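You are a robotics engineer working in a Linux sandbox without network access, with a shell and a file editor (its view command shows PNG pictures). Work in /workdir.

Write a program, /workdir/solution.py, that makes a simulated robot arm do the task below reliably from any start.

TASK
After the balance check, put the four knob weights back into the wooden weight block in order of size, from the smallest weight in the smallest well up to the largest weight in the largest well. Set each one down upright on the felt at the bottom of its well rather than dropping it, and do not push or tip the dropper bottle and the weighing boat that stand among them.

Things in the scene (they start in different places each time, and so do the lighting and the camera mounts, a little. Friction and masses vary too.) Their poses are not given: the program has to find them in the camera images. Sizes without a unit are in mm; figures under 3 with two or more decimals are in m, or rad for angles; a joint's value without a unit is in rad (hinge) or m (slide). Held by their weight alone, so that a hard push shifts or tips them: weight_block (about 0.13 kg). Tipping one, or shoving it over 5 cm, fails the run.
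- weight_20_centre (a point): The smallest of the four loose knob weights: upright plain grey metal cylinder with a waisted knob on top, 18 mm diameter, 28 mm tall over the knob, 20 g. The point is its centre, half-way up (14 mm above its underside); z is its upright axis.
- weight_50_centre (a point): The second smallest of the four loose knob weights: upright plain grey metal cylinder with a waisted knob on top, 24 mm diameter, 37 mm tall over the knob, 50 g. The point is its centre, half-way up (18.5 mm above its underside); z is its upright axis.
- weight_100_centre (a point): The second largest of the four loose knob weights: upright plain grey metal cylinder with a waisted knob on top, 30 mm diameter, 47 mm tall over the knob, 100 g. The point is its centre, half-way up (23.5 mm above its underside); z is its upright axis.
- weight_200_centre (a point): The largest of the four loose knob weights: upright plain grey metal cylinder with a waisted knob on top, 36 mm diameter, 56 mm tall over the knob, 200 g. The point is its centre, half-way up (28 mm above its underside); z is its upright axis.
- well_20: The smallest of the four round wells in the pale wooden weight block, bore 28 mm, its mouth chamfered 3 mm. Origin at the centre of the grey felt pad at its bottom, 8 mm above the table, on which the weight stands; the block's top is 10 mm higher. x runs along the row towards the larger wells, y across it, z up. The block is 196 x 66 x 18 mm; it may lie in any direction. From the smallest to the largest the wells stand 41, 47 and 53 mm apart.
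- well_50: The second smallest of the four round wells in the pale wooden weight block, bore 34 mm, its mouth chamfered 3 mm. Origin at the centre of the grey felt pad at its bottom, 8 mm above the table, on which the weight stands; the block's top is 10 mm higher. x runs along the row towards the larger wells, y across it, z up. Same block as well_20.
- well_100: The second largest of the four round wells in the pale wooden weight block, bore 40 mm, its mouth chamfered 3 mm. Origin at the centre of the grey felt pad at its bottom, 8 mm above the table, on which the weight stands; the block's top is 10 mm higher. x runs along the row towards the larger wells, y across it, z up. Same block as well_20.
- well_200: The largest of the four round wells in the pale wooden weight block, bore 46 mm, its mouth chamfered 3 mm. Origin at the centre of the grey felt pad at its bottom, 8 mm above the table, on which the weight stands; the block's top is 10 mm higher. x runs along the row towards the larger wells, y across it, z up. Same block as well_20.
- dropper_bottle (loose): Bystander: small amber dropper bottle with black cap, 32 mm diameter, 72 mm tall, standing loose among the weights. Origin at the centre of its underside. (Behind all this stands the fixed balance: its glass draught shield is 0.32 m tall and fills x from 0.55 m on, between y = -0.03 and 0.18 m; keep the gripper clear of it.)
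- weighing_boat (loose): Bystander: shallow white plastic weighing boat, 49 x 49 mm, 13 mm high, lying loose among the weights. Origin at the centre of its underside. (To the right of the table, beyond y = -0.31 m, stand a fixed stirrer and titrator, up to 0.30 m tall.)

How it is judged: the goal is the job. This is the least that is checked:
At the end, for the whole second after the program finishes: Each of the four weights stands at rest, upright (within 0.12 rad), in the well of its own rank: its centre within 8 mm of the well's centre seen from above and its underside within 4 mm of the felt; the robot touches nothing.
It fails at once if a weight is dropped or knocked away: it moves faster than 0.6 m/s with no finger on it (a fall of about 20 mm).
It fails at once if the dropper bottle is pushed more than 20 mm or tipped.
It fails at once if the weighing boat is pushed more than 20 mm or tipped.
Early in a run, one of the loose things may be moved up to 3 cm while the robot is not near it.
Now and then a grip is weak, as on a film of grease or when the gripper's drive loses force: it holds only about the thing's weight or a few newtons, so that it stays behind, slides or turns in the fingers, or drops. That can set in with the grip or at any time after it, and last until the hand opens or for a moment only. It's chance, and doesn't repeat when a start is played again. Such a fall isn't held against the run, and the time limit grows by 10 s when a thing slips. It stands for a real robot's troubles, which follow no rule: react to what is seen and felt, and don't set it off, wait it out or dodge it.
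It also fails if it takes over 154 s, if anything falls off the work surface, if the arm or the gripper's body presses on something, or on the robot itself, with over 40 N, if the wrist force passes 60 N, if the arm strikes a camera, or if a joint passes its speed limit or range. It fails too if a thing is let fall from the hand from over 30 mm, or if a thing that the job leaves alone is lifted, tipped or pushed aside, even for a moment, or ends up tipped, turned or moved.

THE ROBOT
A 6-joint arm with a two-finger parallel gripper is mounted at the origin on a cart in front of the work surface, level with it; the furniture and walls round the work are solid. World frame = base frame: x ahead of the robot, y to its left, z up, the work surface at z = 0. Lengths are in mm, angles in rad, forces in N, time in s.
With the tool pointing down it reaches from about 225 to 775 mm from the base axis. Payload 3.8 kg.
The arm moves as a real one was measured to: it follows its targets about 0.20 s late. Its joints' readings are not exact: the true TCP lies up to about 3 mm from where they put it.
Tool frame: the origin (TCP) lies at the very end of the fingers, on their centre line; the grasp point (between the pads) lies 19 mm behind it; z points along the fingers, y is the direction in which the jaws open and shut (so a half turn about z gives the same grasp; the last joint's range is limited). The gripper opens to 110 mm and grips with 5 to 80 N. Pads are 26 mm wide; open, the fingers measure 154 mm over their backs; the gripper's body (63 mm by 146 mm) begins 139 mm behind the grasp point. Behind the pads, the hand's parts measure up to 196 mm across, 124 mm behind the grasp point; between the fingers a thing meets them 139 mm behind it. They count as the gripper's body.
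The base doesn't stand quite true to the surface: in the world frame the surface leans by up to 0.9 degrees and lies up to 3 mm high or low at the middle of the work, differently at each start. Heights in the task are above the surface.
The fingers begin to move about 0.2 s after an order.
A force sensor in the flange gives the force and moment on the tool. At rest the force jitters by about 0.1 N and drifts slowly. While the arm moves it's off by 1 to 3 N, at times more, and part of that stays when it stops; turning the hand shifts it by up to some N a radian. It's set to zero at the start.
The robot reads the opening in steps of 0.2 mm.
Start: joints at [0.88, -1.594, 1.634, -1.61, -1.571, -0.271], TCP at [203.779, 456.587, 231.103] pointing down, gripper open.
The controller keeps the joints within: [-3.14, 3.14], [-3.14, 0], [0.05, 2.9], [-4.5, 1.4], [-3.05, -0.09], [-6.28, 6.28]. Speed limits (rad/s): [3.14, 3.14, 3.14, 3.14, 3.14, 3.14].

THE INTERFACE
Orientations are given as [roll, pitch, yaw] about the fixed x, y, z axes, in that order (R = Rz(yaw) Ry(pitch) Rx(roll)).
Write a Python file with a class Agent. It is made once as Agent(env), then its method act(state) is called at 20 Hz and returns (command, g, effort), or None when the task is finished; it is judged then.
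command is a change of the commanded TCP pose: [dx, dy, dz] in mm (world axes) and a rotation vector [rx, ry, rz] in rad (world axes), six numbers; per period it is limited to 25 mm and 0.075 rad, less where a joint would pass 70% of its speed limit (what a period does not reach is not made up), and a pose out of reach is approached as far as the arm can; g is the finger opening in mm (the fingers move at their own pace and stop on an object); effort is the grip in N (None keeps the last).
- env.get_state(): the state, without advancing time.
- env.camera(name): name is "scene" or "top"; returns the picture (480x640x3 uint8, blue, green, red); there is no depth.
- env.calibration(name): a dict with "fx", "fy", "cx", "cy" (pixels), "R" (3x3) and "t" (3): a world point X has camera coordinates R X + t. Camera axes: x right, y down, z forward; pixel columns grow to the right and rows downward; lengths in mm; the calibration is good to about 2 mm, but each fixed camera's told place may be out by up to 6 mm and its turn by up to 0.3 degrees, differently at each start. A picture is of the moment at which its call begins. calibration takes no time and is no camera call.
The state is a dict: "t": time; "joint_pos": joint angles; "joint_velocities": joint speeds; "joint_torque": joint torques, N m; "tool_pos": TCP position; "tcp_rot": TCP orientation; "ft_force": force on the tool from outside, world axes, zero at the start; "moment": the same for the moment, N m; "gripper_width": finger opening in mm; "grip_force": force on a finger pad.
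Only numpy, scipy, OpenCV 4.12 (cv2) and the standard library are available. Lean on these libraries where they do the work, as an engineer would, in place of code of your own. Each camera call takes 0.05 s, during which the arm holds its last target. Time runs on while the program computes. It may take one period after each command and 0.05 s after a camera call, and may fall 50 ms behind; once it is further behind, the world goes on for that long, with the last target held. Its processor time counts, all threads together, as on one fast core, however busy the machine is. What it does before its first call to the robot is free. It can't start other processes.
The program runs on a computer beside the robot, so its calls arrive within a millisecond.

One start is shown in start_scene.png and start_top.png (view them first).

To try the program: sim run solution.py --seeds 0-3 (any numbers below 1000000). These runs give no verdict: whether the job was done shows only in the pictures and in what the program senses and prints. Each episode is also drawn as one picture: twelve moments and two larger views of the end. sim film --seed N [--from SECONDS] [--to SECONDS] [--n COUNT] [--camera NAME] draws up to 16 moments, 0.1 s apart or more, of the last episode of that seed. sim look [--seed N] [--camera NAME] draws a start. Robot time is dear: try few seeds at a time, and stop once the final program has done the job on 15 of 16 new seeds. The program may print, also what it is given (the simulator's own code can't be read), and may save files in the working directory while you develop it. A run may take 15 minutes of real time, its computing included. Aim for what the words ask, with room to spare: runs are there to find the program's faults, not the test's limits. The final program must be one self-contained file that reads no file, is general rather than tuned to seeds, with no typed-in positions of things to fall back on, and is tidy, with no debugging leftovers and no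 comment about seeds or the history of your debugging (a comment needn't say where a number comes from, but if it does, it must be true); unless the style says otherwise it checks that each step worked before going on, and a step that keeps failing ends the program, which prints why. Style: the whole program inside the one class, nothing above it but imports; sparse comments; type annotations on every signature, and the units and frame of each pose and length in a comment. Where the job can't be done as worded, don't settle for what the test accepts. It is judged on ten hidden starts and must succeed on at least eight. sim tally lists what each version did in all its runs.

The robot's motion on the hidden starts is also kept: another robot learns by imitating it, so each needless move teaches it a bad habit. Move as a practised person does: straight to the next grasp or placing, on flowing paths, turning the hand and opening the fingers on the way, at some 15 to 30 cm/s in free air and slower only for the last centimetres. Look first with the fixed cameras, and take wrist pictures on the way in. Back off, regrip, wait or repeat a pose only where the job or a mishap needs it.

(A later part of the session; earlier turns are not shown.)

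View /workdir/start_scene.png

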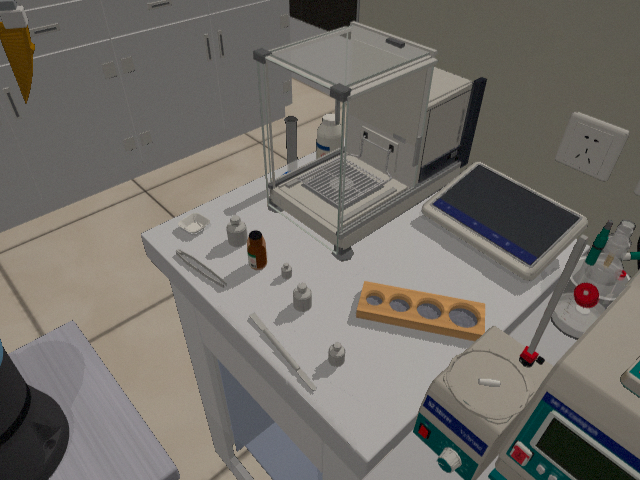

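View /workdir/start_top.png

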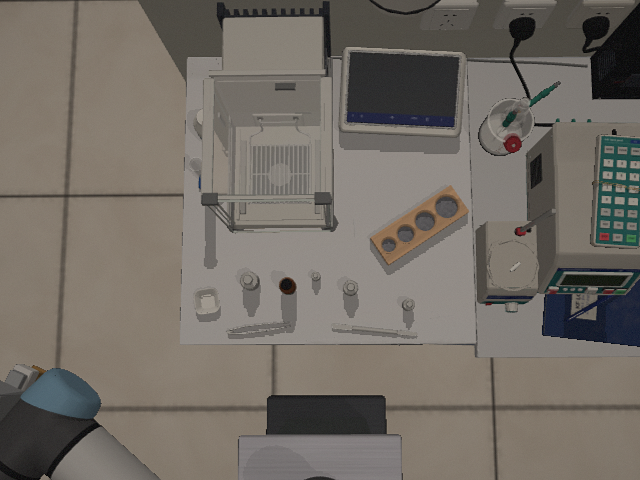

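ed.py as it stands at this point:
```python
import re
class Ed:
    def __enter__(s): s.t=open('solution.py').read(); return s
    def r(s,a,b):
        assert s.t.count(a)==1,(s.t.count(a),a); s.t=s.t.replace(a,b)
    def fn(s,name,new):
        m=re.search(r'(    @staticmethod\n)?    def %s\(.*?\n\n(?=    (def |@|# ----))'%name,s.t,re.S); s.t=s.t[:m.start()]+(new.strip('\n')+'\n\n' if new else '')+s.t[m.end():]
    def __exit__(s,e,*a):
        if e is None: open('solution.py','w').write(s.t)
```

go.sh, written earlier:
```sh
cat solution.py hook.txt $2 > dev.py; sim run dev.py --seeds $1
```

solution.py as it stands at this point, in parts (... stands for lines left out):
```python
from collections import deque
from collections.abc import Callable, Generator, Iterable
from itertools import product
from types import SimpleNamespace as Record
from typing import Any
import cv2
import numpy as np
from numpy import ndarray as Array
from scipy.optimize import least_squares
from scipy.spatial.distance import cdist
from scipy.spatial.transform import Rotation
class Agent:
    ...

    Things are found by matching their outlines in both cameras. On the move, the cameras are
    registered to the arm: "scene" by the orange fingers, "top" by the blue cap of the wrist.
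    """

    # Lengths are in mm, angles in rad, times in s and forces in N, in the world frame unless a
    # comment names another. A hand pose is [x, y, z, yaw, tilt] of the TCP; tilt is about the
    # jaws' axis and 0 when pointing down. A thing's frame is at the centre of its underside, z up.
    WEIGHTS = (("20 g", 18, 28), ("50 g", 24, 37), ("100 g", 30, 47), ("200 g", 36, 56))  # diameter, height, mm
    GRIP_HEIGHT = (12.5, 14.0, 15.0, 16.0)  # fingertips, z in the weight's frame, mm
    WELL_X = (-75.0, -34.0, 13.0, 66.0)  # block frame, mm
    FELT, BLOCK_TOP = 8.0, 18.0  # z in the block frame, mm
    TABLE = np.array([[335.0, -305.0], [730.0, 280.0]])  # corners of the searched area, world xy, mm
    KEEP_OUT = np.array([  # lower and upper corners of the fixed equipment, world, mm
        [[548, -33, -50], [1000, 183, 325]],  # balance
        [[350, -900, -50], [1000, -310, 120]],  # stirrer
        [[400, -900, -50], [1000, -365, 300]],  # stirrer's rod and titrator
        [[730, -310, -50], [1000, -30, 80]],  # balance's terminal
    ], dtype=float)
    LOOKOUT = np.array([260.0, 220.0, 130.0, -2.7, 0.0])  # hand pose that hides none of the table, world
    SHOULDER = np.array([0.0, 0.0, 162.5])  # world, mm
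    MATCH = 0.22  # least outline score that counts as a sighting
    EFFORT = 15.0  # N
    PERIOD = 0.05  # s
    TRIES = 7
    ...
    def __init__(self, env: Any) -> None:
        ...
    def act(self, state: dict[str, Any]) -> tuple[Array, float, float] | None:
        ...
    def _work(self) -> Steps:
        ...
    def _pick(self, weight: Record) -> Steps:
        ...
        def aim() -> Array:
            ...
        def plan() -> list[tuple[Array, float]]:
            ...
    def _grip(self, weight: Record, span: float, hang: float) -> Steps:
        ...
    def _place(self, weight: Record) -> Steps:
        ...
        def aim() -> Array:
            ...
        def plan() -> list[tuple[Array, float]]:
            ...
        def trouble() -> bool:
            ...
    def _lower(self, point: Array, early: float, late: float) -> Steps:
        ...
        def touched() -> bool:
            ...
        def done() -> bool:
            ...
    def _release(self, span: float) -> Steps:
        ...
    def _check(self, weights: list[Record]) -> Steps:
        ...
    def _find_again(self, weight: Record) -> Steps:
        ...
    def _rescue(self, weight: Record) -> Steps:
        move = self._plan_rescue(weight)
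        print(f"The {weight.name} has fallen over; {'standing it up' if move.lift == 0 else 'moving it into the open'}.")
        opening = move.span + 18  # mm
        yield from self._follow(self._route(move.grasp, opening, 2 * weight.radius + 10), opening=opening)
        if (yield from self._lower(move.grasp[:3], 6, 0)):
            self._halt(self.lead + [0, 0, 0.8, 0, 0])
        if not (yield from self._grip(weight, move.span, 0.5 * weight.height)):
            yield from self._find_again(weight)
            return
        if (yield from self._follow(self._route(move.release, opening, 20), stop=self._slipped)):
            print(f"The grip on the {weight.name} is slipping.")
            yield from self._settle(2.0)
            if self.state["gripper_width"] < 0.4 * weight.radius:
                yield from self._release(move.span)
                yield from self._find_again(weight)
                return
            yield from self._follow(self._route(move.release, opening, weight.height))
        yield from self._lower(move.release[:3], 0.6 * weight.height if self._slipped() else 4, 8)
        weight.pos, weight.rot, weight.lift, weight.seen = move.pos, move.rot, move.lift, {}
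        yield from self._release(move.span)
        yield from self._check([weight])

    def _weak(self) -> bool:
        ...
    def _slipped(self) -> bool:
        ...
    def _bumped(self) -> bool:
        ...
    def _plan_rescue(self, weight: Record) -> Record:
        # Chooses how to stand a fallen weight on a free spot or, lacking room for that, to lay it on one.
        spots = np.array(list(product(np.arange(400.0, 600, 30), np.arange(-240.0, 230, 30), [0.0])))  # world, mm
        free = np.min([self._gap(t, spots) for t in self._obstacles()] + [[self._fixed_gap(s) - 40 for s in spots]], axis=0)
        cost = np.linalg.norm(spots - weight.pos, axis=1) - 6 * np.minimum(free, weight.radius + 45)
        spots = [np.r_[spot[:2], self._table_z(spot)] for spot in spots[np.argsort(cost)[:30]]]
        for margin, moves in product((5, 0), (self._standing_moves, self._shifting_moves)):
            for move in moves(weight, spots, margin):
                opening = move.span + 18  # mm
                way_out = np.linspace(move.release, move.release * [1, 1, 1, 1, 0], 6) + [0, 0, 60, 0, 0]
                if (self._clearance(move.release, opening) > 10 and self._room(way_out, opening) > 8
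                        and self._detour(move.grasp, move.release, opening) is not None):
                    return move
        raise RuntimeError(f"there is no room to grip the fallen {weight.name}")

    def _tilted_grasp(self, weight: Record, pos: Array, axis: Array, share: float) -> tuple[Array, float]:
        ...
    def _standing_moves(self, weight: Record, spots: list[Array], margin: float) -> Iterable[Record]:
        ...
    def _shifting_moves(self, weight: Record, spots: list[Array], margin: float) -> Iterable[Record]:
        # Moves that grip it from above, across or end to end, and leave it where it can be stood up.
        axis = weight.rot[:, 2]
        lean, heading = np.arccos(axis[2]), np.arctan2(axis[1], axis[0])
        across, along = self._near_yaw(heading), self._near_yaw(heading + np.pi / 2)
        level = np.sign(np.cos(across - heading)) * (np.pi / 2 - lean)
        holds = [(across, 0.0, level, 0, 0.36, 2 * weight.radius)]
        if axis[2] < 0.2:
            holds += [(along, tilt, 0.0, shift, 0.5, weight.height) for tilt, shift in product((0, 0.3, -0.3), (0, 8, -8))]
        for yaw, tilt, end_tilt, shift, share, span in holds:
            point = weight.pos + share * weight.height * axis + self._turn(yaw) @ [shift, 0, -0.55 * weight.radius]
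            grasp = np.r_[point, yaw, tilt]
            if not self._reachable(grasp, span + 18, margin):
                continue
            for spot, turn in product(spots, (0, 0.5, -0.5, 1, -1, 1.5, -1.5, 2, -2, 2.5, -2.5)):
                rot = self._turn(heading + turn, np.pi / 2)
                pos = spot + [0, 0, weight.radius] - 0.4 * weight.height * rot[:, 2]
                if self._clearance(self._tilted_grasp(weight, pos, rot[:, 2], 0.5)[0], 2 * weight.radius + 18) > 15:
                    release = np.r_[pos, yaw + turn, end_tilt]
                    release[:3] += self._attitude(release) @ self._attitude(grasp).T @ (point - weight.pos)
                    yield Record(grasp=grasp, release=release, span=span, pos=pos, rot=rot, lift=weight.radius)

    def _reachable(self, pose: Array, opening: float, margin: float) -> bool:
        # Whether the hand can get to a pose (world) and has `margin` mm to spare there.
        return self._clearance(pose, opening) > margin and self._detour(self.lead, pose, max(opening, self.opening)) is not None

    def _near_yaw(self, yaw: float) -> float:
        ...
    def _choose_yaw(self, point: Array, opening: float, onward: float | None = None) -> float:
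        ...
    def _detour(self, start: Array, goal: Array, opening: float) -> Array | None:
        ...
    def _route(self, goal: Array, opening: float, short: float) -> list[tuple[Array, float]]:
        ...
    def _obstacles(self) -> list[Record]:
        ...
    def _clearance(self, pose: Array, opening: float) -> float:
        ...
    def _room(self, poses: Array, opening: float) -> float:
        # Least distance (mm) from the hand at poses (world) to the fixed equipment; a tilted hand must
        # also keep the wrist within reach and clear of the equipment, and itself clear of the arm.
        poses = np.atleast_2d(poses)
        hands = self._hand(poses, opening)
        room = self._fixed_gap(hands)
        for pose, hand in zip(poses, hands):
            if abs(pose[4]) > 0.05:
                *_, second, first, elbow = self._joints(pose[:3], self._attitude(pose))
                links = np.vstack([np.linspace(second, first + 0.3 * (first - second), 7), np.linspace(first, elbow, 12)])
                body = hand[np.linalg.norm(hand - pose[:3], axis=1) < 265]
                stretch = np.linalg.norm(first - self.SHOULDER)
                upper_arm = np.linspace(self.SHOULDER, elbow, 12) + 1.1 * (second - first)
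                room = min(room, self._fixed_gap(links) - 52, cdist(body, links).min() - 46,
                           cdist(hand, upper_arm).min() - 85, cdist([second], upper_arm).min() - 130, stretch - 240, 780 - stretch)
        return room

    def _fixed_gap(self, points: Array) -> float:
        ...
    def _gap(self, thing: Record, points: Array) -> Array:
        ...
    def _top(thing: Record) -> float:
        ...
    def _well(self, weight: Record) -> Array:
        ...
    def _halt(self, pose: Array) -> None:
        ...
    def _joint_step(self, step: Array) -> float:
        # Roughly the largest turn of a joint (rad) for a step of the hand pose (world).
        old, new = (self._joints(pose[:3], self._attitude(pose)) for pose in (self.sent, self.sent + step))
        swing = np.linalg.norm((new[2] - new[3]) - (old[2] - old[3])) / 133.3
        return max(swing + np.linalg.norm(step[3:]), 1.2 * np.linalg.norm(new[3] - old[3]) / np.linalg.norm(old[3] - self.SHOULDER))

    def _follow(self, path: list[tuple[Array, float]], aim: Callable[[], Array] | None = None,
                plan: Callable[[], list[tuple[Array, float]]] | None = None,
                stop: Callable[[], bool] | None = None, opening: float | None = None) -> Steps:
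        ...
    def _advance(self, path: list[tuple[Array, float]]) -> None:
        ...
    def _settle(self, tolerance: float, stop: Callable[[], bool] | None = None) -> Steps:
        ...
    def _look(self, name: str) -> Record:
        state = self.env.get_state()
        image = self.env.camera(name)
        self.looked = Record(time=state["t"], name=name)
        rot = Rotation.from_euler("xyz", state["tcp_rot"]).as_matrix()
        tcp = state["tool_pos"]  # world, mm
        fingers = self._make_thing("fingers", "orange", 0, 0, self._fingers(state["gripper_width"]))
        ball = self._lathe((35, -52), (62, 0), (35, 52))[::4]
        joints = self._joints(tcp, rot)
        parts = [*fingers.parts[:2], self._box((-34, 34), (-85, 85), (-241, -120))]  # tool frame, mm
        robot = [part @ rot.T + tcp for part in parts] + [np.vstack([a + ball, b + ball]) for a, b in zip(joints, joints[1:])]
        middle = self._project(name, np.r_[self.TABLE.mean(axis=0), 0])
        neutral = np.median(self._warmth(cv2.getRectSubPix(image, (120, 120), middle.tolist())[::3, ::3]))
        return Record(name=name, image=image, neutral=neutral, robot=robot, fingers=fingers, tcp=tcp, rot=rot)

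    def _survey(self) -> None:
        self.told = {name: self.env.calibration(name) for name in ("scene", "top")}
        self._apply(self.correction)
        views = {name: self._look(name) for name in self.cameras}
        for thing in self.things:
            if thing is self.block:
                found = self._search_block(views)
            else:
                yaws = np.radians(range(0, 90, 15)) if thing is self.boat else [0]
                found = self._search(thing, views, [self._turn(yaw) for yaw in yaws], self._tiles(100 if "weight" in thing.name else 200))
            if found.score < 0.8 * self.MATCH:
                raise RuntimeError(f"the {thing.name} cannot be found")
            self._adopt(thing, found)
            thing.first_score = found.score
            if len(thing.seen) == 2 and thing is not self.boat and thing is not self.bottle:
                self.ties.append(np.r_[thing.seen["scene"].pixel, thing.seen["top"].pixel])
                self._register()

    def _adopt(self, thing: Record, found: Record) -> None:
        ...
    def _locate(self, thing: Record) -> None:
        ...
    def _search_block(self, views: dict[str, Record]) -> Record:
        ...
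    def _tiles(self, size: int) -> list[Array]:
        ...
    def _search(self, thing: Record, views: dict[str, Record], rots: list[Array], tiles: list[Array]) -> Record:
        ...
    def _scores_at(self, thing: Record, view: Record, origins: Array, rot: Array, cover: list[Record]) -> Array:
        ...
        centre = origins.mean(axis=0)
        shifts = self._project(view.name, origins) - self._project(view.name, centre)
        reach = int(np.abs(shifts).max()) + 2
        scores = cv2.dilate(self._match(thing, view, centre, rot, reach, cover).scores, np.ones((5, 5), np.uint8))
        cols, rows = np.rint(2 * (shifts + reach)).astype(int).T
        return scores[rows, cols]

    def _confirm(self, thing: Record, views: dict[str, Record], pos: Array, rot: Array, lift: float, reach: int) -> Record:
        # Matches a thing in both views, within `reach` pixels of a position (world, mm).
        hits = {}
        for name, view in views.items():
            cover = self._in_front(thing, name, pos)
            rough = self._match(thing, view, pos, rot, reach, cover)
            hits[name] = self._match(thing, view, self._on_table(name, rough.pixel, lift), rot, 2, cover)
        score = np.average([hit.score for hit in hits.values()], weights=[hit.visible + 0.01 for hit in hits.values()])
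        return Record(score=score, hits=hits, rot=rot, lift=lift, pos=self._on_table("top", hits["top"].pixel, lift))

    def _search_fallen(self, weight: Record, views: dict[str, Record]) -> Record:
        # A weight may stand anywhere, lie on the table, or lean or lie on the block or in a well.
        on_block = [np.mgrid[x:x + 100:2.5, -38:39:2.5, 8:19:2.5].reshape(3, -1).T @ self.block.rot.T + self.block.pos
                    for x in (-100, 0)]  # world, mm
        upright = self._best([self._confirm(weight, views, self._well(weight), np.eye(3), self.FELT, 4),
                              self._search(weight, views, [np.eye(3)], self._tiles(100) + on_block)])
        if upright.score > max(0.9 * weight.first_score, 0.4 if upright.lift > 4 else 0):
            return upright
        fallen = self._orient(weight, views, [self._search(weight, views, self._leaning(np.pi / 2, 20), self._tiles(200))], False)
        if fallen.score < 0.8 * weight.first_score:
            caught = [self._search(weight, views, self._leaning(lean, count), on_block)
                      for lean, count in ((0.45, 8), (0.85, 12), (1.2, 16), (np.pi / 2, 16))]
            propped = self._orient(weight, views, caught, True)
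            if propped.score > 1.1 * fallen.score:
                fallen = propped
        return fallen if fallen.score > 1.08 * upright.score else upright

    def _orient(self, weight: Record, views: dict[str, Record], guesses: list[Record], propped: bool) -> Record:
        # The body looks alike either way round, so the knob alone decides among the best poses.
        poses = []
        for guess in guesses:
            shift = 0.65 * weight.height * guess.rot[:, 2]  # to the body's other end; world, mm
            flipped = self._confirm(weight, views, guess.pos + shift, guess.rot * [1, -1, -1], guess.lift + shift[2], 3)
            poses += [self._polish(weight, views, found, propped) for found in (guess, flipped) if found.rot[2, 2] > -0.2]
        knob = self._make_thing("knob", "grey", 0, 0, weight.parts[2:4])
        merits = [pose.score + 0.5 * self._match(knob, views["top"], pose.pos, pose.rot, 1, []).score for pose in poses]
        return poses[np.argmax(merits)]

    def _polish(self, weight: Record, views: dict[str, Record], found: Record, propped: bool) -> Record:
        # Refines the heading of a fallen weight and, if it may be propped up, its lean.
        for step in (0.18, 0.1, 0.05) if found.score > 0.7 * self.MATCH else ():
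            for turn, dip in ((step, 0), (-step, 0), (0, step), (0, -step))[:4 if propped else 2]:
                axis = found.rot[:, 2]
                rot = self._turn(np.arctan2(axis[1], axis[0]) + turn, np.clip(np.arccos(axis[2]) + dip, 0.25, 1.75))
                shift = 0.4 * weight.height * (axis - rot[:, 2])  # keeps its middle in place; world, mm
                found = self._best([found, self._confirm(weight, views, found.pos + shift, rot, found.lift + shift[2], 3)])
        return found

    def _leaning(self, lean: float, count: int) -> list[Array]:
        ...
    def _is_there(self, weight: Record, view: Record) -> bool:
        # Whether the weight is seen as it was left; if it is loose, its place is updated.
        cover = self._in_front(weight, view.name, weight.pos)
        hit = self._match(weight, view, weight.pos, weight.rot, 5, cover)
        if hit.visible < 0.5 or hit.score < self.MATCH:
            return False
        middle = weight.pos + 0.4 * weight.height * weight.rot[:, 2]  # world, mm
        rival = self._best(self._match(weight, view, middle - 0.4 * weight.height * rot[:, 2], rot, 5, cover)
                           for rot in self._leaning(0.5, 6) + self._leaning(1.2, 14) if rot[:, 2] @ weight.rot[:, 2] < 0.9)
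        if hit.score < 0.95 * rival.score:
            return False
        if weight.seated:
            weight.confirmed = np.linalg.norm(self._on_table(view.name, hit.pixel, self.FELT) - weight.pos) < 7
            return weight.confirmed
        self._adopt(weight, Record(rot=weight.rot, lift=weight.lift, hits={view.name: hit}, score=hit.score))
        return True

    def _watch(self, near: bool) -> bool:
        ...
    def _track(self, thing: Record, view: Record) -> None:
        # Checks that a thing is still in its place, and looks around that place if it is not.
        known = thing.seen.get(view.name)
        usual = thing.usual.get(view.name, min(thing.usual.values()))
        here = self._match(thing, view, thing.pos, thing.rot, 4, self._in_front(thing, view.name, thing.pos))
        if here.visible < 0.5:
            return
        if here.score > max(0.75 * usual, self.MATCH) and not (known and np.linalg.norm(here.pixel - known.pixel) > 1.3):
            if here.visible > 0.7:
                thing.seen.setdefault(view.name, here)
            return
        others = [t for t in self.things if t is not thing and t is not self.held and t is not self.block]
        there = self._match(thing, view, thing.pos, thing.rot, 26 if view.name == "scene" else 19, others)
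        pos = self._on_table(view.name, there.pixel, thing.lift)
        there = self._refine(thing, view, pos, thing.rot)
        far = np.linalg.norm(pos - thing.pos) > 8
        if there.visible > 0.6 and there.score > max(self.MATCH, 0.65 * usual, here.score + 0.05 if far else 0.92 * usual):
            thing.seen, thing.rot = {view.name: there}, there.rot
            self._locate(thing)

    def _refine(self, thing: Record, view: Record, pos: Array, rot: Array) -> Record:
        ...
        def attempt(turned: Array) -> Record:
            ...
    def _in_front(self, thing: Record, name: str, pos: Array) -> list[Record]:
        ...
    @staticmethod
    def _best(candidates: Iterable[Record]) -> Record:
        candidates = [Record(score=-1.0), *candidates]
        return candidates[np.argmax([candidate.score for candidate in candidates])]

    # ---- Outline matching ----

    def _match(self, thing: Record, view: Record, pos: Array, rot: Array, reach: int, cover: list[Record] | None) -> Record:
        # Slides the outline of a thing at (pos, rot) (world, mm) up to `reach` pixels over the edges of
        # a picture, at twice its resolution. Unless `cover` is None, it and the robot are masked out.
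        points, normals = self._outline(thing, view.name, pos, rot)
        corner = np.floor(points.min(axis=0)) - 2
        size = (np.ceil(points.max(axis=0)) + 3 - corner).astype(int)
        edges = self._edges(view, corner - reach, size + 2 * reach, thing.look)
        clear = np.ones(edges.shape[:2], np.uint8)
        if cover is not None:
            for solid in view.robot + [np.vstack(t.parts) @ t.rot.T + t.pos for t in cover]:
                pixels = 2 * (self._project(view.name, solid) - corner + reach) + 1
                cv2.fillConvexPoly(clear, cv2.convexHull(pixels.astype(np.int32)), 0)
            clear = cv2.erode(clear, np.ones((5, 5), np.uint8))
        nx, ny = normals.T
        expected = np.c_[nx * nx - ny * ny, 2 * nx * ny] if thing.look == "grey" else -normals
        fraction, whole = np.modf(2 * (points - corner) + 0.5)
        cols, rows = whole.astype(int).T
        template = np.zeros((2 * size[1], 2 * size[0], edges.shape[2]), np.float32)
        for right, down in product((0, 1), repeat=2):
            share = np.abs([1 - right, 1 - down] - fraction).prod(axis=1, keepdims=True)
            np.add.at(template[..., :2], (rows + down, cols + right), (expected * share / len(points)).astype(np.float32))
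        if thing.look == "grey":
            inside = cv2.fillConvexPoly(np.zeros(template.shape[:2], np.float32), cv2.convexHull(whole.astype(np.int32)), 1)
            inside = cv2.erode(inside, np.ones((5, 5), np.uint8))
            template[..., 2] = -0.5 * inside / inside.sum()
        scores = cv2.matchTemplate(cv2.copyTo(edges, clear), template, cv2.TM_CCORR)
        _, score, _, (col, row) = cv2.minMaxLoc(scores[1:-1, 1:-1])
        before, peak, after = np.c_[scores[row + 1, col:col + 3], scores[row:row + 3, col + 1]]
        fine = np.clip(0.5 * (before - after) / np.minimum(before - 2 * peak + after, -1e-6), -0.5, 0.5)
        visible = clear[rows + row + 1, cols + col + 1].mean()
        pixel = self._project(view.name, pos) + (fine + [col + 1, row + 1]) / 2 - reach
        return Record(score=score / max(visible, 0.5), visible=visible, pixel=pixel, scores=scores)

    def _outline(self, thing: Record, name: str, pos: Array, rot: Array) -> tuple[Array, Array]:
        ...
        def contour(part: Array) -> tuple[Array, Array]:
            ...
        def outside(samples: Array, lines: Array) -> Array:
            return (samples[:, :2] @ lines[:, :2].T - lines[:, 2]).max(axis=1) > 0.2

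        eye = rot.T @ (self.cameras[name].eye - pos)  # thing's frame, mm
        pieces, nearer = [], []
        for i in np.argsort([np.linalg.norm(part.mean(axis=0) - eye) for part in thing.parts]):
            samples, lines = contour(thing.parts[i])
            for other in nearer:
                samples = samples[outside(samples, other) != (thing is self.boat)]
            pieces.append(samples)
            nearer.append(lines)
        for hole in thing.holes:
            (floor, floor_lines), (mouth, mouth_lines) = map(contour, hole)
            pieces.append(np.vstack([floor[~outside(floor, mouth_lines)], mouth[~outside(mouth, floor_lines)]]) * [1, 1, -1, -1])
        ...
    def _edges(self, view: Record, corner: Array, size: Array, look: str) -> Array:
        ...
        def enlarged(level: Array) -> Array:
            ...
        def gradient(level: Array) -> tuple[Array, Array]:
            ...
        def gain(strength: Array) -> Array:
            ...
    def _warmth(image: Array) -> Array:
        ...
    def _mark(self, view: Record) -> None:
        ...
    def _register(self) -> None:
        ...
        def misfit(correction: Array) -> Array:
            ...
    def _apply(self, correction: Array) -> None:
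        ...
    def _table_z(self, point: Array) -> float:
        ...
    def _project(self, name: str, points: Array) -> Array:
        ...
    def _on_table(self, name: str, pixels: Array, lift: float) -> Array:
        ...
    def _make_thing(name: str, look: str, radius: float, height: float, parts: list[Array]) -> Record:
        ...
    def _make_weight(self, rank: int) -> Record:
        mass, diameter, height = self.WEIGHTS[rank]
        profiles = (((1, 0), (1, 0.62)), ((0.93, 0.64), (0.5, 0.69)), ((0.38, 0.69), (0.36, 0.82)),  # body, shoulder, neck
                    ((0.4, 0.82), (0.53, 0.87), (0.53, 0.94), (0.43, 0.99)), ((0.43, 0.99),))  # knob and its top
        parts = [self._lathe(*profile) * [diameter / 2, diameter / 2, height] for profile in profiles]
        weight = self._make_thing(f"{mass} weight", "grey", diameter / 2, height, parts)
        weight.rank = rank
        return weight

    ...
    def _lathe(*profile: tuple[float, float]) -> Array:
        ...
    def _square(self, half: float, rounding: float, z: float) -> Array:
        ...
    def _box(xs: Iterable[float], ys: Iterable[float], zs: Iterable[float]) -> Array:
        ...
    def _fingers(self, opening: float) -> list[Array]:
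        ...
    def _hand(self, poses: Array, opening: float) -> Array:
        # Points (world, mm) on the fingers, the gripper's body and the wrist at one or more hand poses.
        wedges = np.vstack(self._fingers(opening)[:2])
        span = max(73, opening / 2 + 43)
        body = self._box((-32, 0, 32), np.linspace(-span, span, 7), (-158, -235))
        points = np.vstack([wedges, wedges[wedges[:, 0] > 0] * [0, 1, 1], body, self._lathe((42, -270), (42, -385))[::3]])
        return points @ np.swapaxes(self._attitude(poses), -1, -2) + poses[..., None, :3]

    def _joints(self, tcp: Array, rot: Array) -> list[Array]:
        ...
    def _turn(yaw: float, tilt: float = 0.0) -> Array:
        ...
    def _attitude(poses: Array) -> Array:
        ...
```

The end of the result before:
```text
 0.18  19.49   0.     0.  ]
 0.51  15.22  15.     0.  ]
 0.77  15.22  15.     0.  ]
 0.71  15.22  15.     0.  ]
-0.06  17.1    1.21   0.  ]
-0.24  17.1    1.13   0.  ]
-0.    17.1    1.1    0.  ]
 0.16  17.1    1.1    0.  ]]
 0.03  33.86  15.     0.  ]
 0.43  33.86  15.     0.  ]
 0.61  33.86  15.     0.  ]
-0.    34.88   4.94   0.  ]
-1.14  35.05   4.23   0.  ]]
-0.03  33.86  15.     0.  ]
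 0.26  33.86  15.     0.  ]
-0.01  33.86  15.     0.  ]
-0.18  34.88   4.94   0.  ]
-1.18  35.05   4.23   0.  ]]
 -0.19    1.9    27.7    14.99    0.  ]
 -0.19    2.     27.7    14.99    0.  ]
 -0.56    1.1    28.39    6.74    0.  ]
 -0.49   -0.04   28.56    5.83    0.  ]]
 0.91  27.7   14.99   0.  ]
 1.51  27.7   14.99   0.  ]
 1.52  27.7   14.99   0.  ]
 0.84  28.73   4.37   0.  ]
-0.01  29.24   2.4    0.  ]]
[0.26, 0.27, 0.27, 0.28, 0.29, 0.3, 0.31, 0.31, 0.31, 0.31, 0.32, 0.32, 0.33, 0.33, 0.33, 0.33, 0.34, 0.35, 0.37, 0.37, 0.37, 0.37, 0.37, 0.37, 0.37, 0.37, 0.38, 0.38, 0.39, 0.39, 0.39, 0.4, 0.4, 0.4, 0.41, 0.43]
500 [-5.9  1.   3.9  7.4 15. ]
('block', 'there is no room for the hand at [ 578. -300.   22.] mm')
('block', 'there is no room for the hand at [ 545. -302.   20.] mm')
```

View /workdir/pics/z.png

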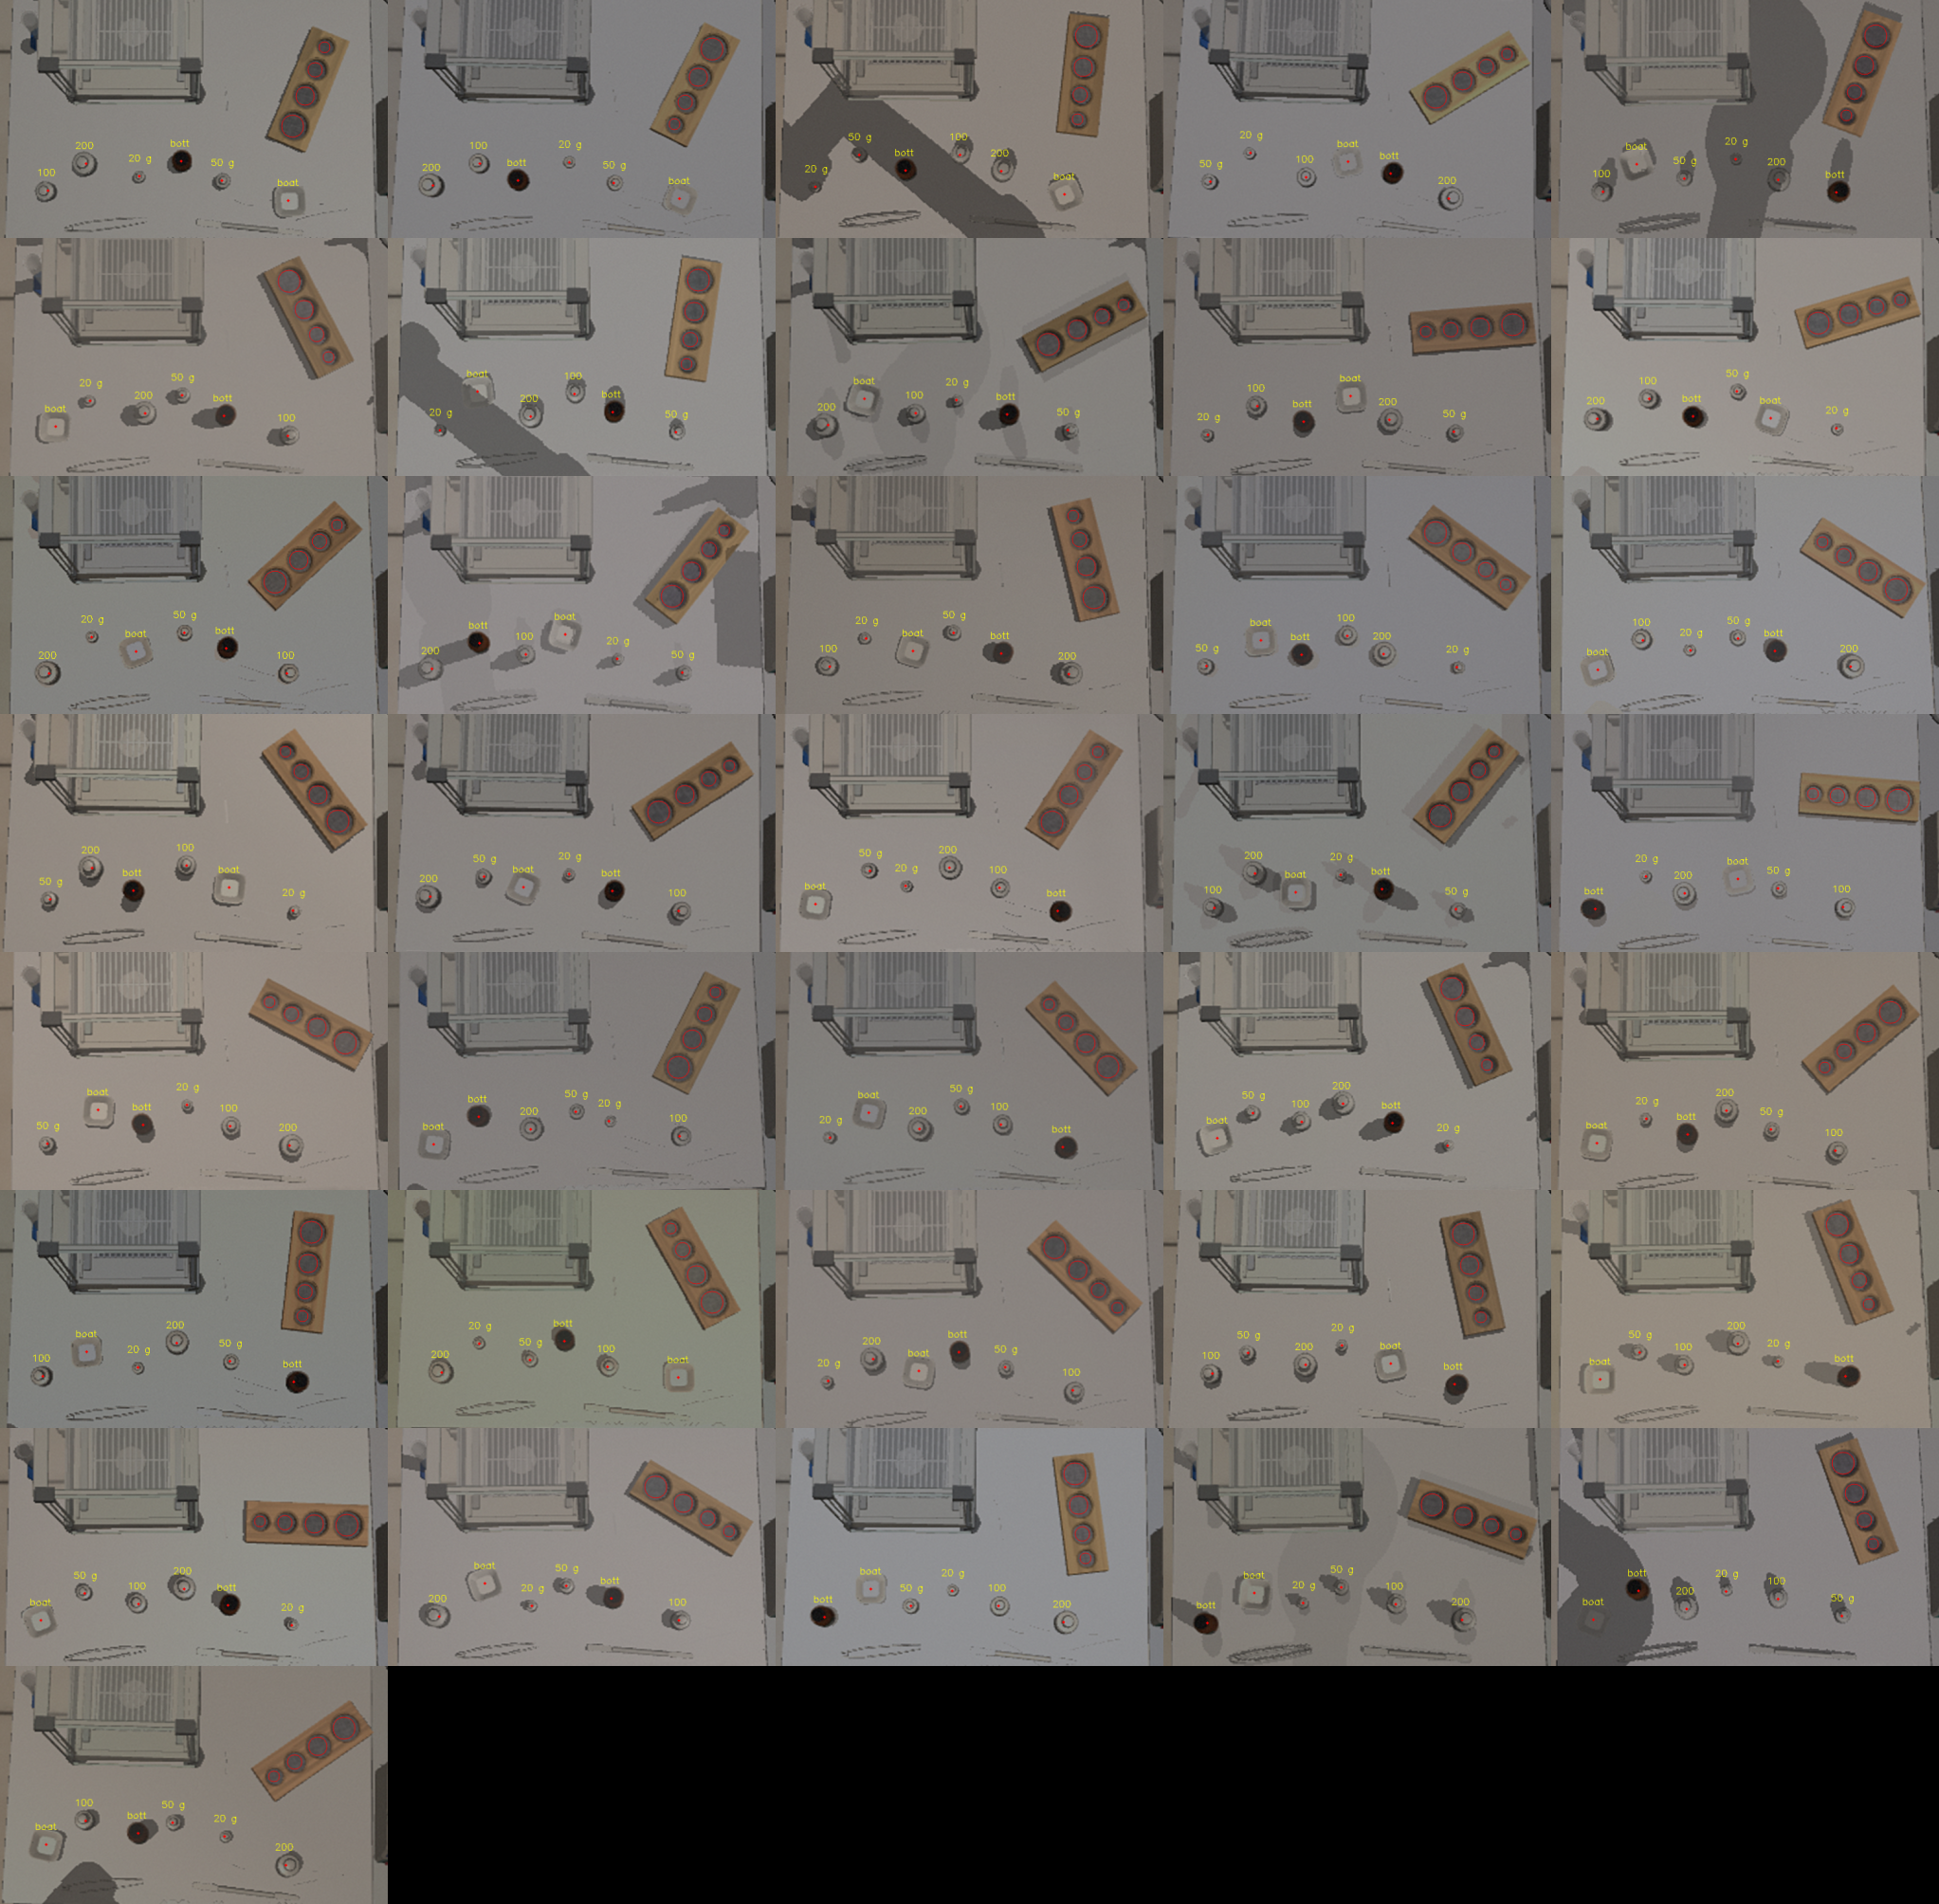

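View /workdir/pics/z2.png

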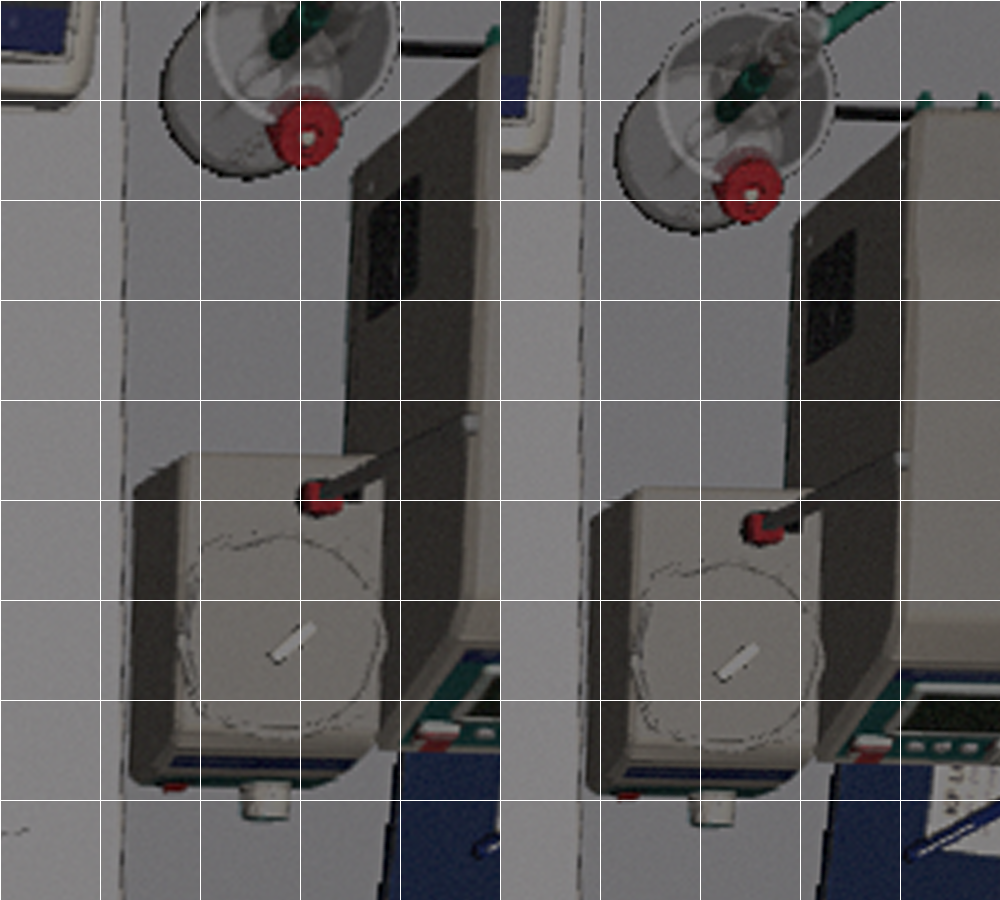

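```bash
cd /workdir; cat > e3.py <<'E'
from ed import *
with Ed() as e:
    e.r("""        [[350, -900, -50], [1000, -310, 120]],  # stirrer
""","""        [[380, -900, -50], [562, -313, 120]],  # stirrer
        [[680, -900, -50], [1000, -325, 220]],  # titration vessel
""")
    e.r("""        print(f"The {weight.name} has fallen over; {'standing it up' if move.lift == 0 else 'moving it into the open'}.")
""","""        remedy = "standing it up" if move.lift == 0 else "moving it into the open"
        print(f"The {weight.name} has fallen over; {remedy}.")
""")
    e.r("""        free = np.min([self._gap(t, spots) for t in self._obstacles()] + [[self._fixed_gap(s) - 40 for s in spots]], axis=0)
""","""        free = np.min([self._gap(thing, spots) for thing in self._obstacles()], axis=0)  # mm
        free = np.minimum(free, [self._fixed_gap(spot) - 40 for spot in spots])
""")
    e.r("""        holds = [(across, 0.0, level, 0, 0.36, 2 * weight.radius)]
""","""        # yaw, tilt at grasp and at release, offset along the pads (mm), place along the weight, span (mm)
        holds = [(across, 0.0, level, 0, 0.36, 2 * weight.radius)]
""")
    e.r("weight.height) for tilt, shift in product","weight.height)\n                      for tilt, shift in product")
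    e.r("        return self._clearance(pose, opening) > margin and self._detour(self.lead, pose, max(opening, self.opening)) is not None",
        "        return (self._clearance(pose, opening) > margin\n                and self._detour(self.lead, pose, max(opening, self.opening)) is not None)")
    e.r("np.linspace(second, first + 0.3 * (first - second), 7)","np.linspace(second, 1.3 * first - 0.3 * second, 7)")
    e.r("- 130, stretch - 240","- 130,\n                           stretch - 240")
    e.r("        return max(swing + np.linalg.norm(step[3:]), 1.2 * np.linalg.norm(new[3] - old[3]) / np.linalg.norm(old[3] - self.SHOULDER))",
        "        bend = 1.2 * np.linalg.norm(new[3] - old[3]) / np.linalg.norm(old[3] - self.SHOULDER)\n        return max(swing + np.linalg.norm(step[3:]), bend)")
    e.r("for part in parts] + [np.vstack([a + ball","for part in parts]  # world, mm\n        robot += [np.vstack([a + ball")
    e.r("""                found = self._search(thing, views, [self._turn(yaw) for yaw in yaws], self._tiles(100 if "weight" in thing.name else 200))
""","""                tiles = self._tiles(200 if thing is self.boat or thing is self.bottle else 100)
                found = self._search(thing, views, [self._turn(yaw) for yaw in yaws], tiles)
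""")
    e.r("rot: Array, lift: float, reach: int) -> Record:","rot: Array, lift: float,\n                 reach: int) -> Record:")
    e.r("within `reach` pixels of a position (world, mm).","within `reach` pixels of a position (world, mm) `lift` mm above the table.")
    e.r("        fallen = self._orient(weight, views, [self._search(weight, views, self._leaning(np.pi / 2, 20), self._tiles(200))], False)",
        "        lying = self._search(weight, views, self._leaning(np.pi / 2, 20), self._tiles(200))\n        fallen = self._orient(weight, views, [lying], False)")
    e.r("propped) for found in (guess, flipped)","propped)\n                      for found in (guess, flipped)")
    e.r("                found = self._best([found, self._confirm(weight, views, found.pos + shift, rot, found.lift + shift[2], 3)])",
        "                trial = self._confirm(weight, views, found.pos + shift, rot, found.lift + shift[2], 3)\n                found = self._best([found, trial])")
    e.r("        rival = self._best(","        rivals = self._leaning(0.5, 6) + self._leaning(1.2, 14)\n        rival = self._best(")
    e.r("for rot in self._leaning(0.5, 6) + self._leaning(1.2, 14) if","for rot in rivals if")
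    e.r("        if here.score > max(0.75 * usual, self.MATCH) and not (known and np.linalg.norm(here.pixel - known.pixel) > 1.3):",
        "        shifted = known and np.linalg.norm(here.pixel - known.pixel) > 1.3\n        if here.score > max(0.75 * usual, self.MATCH) and not shifted:")
    e.r("""        far = np.linalg.norm(pos - thing.pos) > 8
        if there.visible > 0.6 and there.score > max(self.MATCH, 0.65 * usual, here.score + 0.05 if far else 0.92 * usual):""",
"""        needed = here.score + 0.05 if np.linalg.norm(pos - thing.pos) > 8 else 0.92 * usual
        if there.visible > 0.6 and there.score > max(self.MATCH, 0.65 * usual, needed):""")
    e.r("reach: int, cover: list[Record] | None) -> Record:","reach: int,\n               cover: list[Record] | None) -> Record:")
    e.r("keepdims=True)\n","keepdims=True) / len(points)\n")
    e.r("(expected * share / len(points))","(expected * share)")
    e.r("""            inside = cv2.fillConvexPoly(np.zeros(template.shape[:2], np.float32), cv2.convexHull(whole.astype(np.int32)), 1)
""","""            inside = np.zeros(template.shape[:2], np.float32)
            cv2.fillConvexPoly(inside, cv2.convexHull(whole.astype(np.int32)), 1)
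""")
    e.r("            pieces.append(np.vstack([floor[~outside(floor, mouth_lines)], mouth[~outside(mouth, floor_lines)]]) * [1, 1, -1, -1])",
        "            felt = np.vstack([floor[~outside(floor, mouth_lines)], mouth[~outside(mouth, floor_lines)]])\n            pieces.append(felt * [1, 1, -1, -1])")
    a=e.t.index("        profiles = (");b=e.t.index("        parts = [self._lathe(*profile)")
    e.t=e.t[:a]+"""        # Body, shoulder, neck, knob and top, as shares of the radius and the height.
        profiles = (((1, 0), (1, 0.62)), ((0.93, 0.64), (0.5, 0.69)), ((0.38, 0.69), (0.36, 0.82)),
                    ((0.4, 0.82), (0.53, 0.87), (0.53, 0.94), (0.43, 0.99)), ((0.43, 0.99),))
"""+e.t[b:]
    e.r("        points = np.vstack([wedges, wedges[wedges[:, 0] > 0] * [0, 1, 1], body, self._lathe((42, -270), (42, -385))[::3]])",
        "        wrist = self._lathe((42, -270), (42, -385))[::3]\n        points = np.vstack([wedges, wedges[wedges[:, 0] > 0] * [0, 1, 1], body, wrist])  # tool frame, mm")
    e.r("""            for other in nearer:
""","""            for other in nearer:  # the boat's floor is seen through its rim
""")
    e.r("""A thing's frame is at the centre of its underside, z up.
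""","""A thing's frame is at the centre of its underside, z up.
    # `opening` is always the gap between the fingers, mm.
""")
E
python3 e3.py; awk 'length>120{print FNR": "$0}' solution.py
python3 - <<'E'
import ast
t=ast.parse(open('/workdir/solution.py').read());print([type(n).__name__ for n in t.body])
src=open('/workdir/solution.py').read()
for n in ast.walk(t):
    if isinstance(n,ast.Lambda): print('lambda')
    if isinstance(n,ast.FunctionDef):
        if n.returns is None or any(a.annotation is None and a.arg!='self' for a in n.args.args): print('ann',n.name)
        if src.count(n.name)<2: print('unused',n.name)
E
cat > stay.txt <<'E'
    fake=0
    def _place(s,w):
        if w.rank in (0,2) and not hasattr(w,'did'): w.did=1;s.fake=(w,s.state['tool_pos'].copy(),w.gripped)
        yield from super()._place(w); s.fake=0
_act=Agent.act
def act(s,st):
    g=None
    if s.fake and s.held:
        w,p,w0=s.fake;h=st['tool_pos'][2]-p[2]+s.GRIP_HEIGHT[w.rank];far=np.linalg.norm(st['tool_pos']-p)
        hold=h<.66*w.height if w.rank==0 else far<110
        st=dict(st,gripper_width=w0 if hold else (w.radius-2 if h<w.height else 0.),grip_force=15.)
        if h<w.height+2: g=2*w.radius+14
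    r=_act(s,st)
    return r if r is None or g is None else (r[0],g,r[2])
Agent.act=act
E
sh go.sh 111 stay.txt | grep -v survey | cut -c1-110
```

```text
['ImportFrom', 'ImportFrom', 'ImportFrom', 'ImportFrom', 'ImportFrom', 'Import', 'Import', 'ImportFrom', 'ImportFrom', 'ImportFrom', 'ImportFrom', 'ClassDef']
unused __init__
seed 111: ran (41.25 s, 2.1 s of it while the program computed)
  peaks (forces smoothed over 0.04 s; joint_speed as a share of its limit): {'wrist_N': 12.47, 'joint_speed': 
  printed:
    id 1799219522411940562
    3.90 moved 200 g weight top [26.3 -6.8  0. ] 0.00 0.40 1.00 hand 148
    5.50 grip 20 g [ 412.4 -166.2   15.8   -2.1    0. ] w15.2 6/1.0 s292:0.28/1.0 t213:0.26/1.0 s134:0.28/1.0 
    The grip on the 20 g weight is slipping.
    7.05    there 20 g True [0.19, 0.2] 0.30 1.00 [-1.5  0.6]
    8.55 grip 20 g [ 410.5 -166.2   17.1   -2.3    0. ] w13.7  s77:0.30/1.0
    The grip on the 20 g weight is slipping.
    9.15    down False dz 0.1 [ 410.5 -166.2   16.6   -2.3    0. ]
    10.05 grip 20 g [ 410.5 -166.2   17.1   -2.3    0. ] w13.7  s13:0.24/0.9
    12.45    down True dz -1.0 [ 634.  -252.9   22.5   -2.3    0. ]
    16.00 grip 50 g [457.1 139.9  16.6  -2.6   0. ] w20.9 2/1.0 t334:0.37/1.0 s219:0.41/1.0 s154:0.39/1.0 s90:
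    19.35    down True dz -0.4 [ 599.7 -230.    23.9   -3.3    0. ]
    23.15 grip 100  [420.1 207.6  16.6  -2.5   0. ] w27.5 40/1.0 s266:0.34/1.0 s157:0.34/1.0 s92:0.37/0.8 s52:
    The grip on the 100 g weight is slipping.
    Looking for the 100 g weight.
    26.15 fallen [421.9 205.    1.7] [0. 0. 1.] lift 0.0 ['0.33', '0.36']
    28.73 grip 100  [421.5 206.2  16.5  -2.5   0. ] w27.5  s174:0.33/1.0 s117:0.39/1.0 s64:0.41/0.9
    32.23    down True dz -1.2 [ 560.4 -204.2   24.5   -3.2    0. ]
    35.68 grip 200  [455.   62.   18.6  -2.2   0. ] w33.9 6/1.0 t229:0.40/1.0 s152:0.31/1.0 s108:0.35/0.8 s68:
    38.63    down True dz -1.2 [ 516.1 -175.    25.5   -3.2    0. ]
    39.78    there 200  True [0.23, 0.25] 0.38 1.00 [ 0.1 -0.6]
    All four weights stand in their wells.
    39.78 drift [ 0.4 -0.2]
seed 111 drawn, picture: /workdir/pics/film_103_111.png
1 run
```

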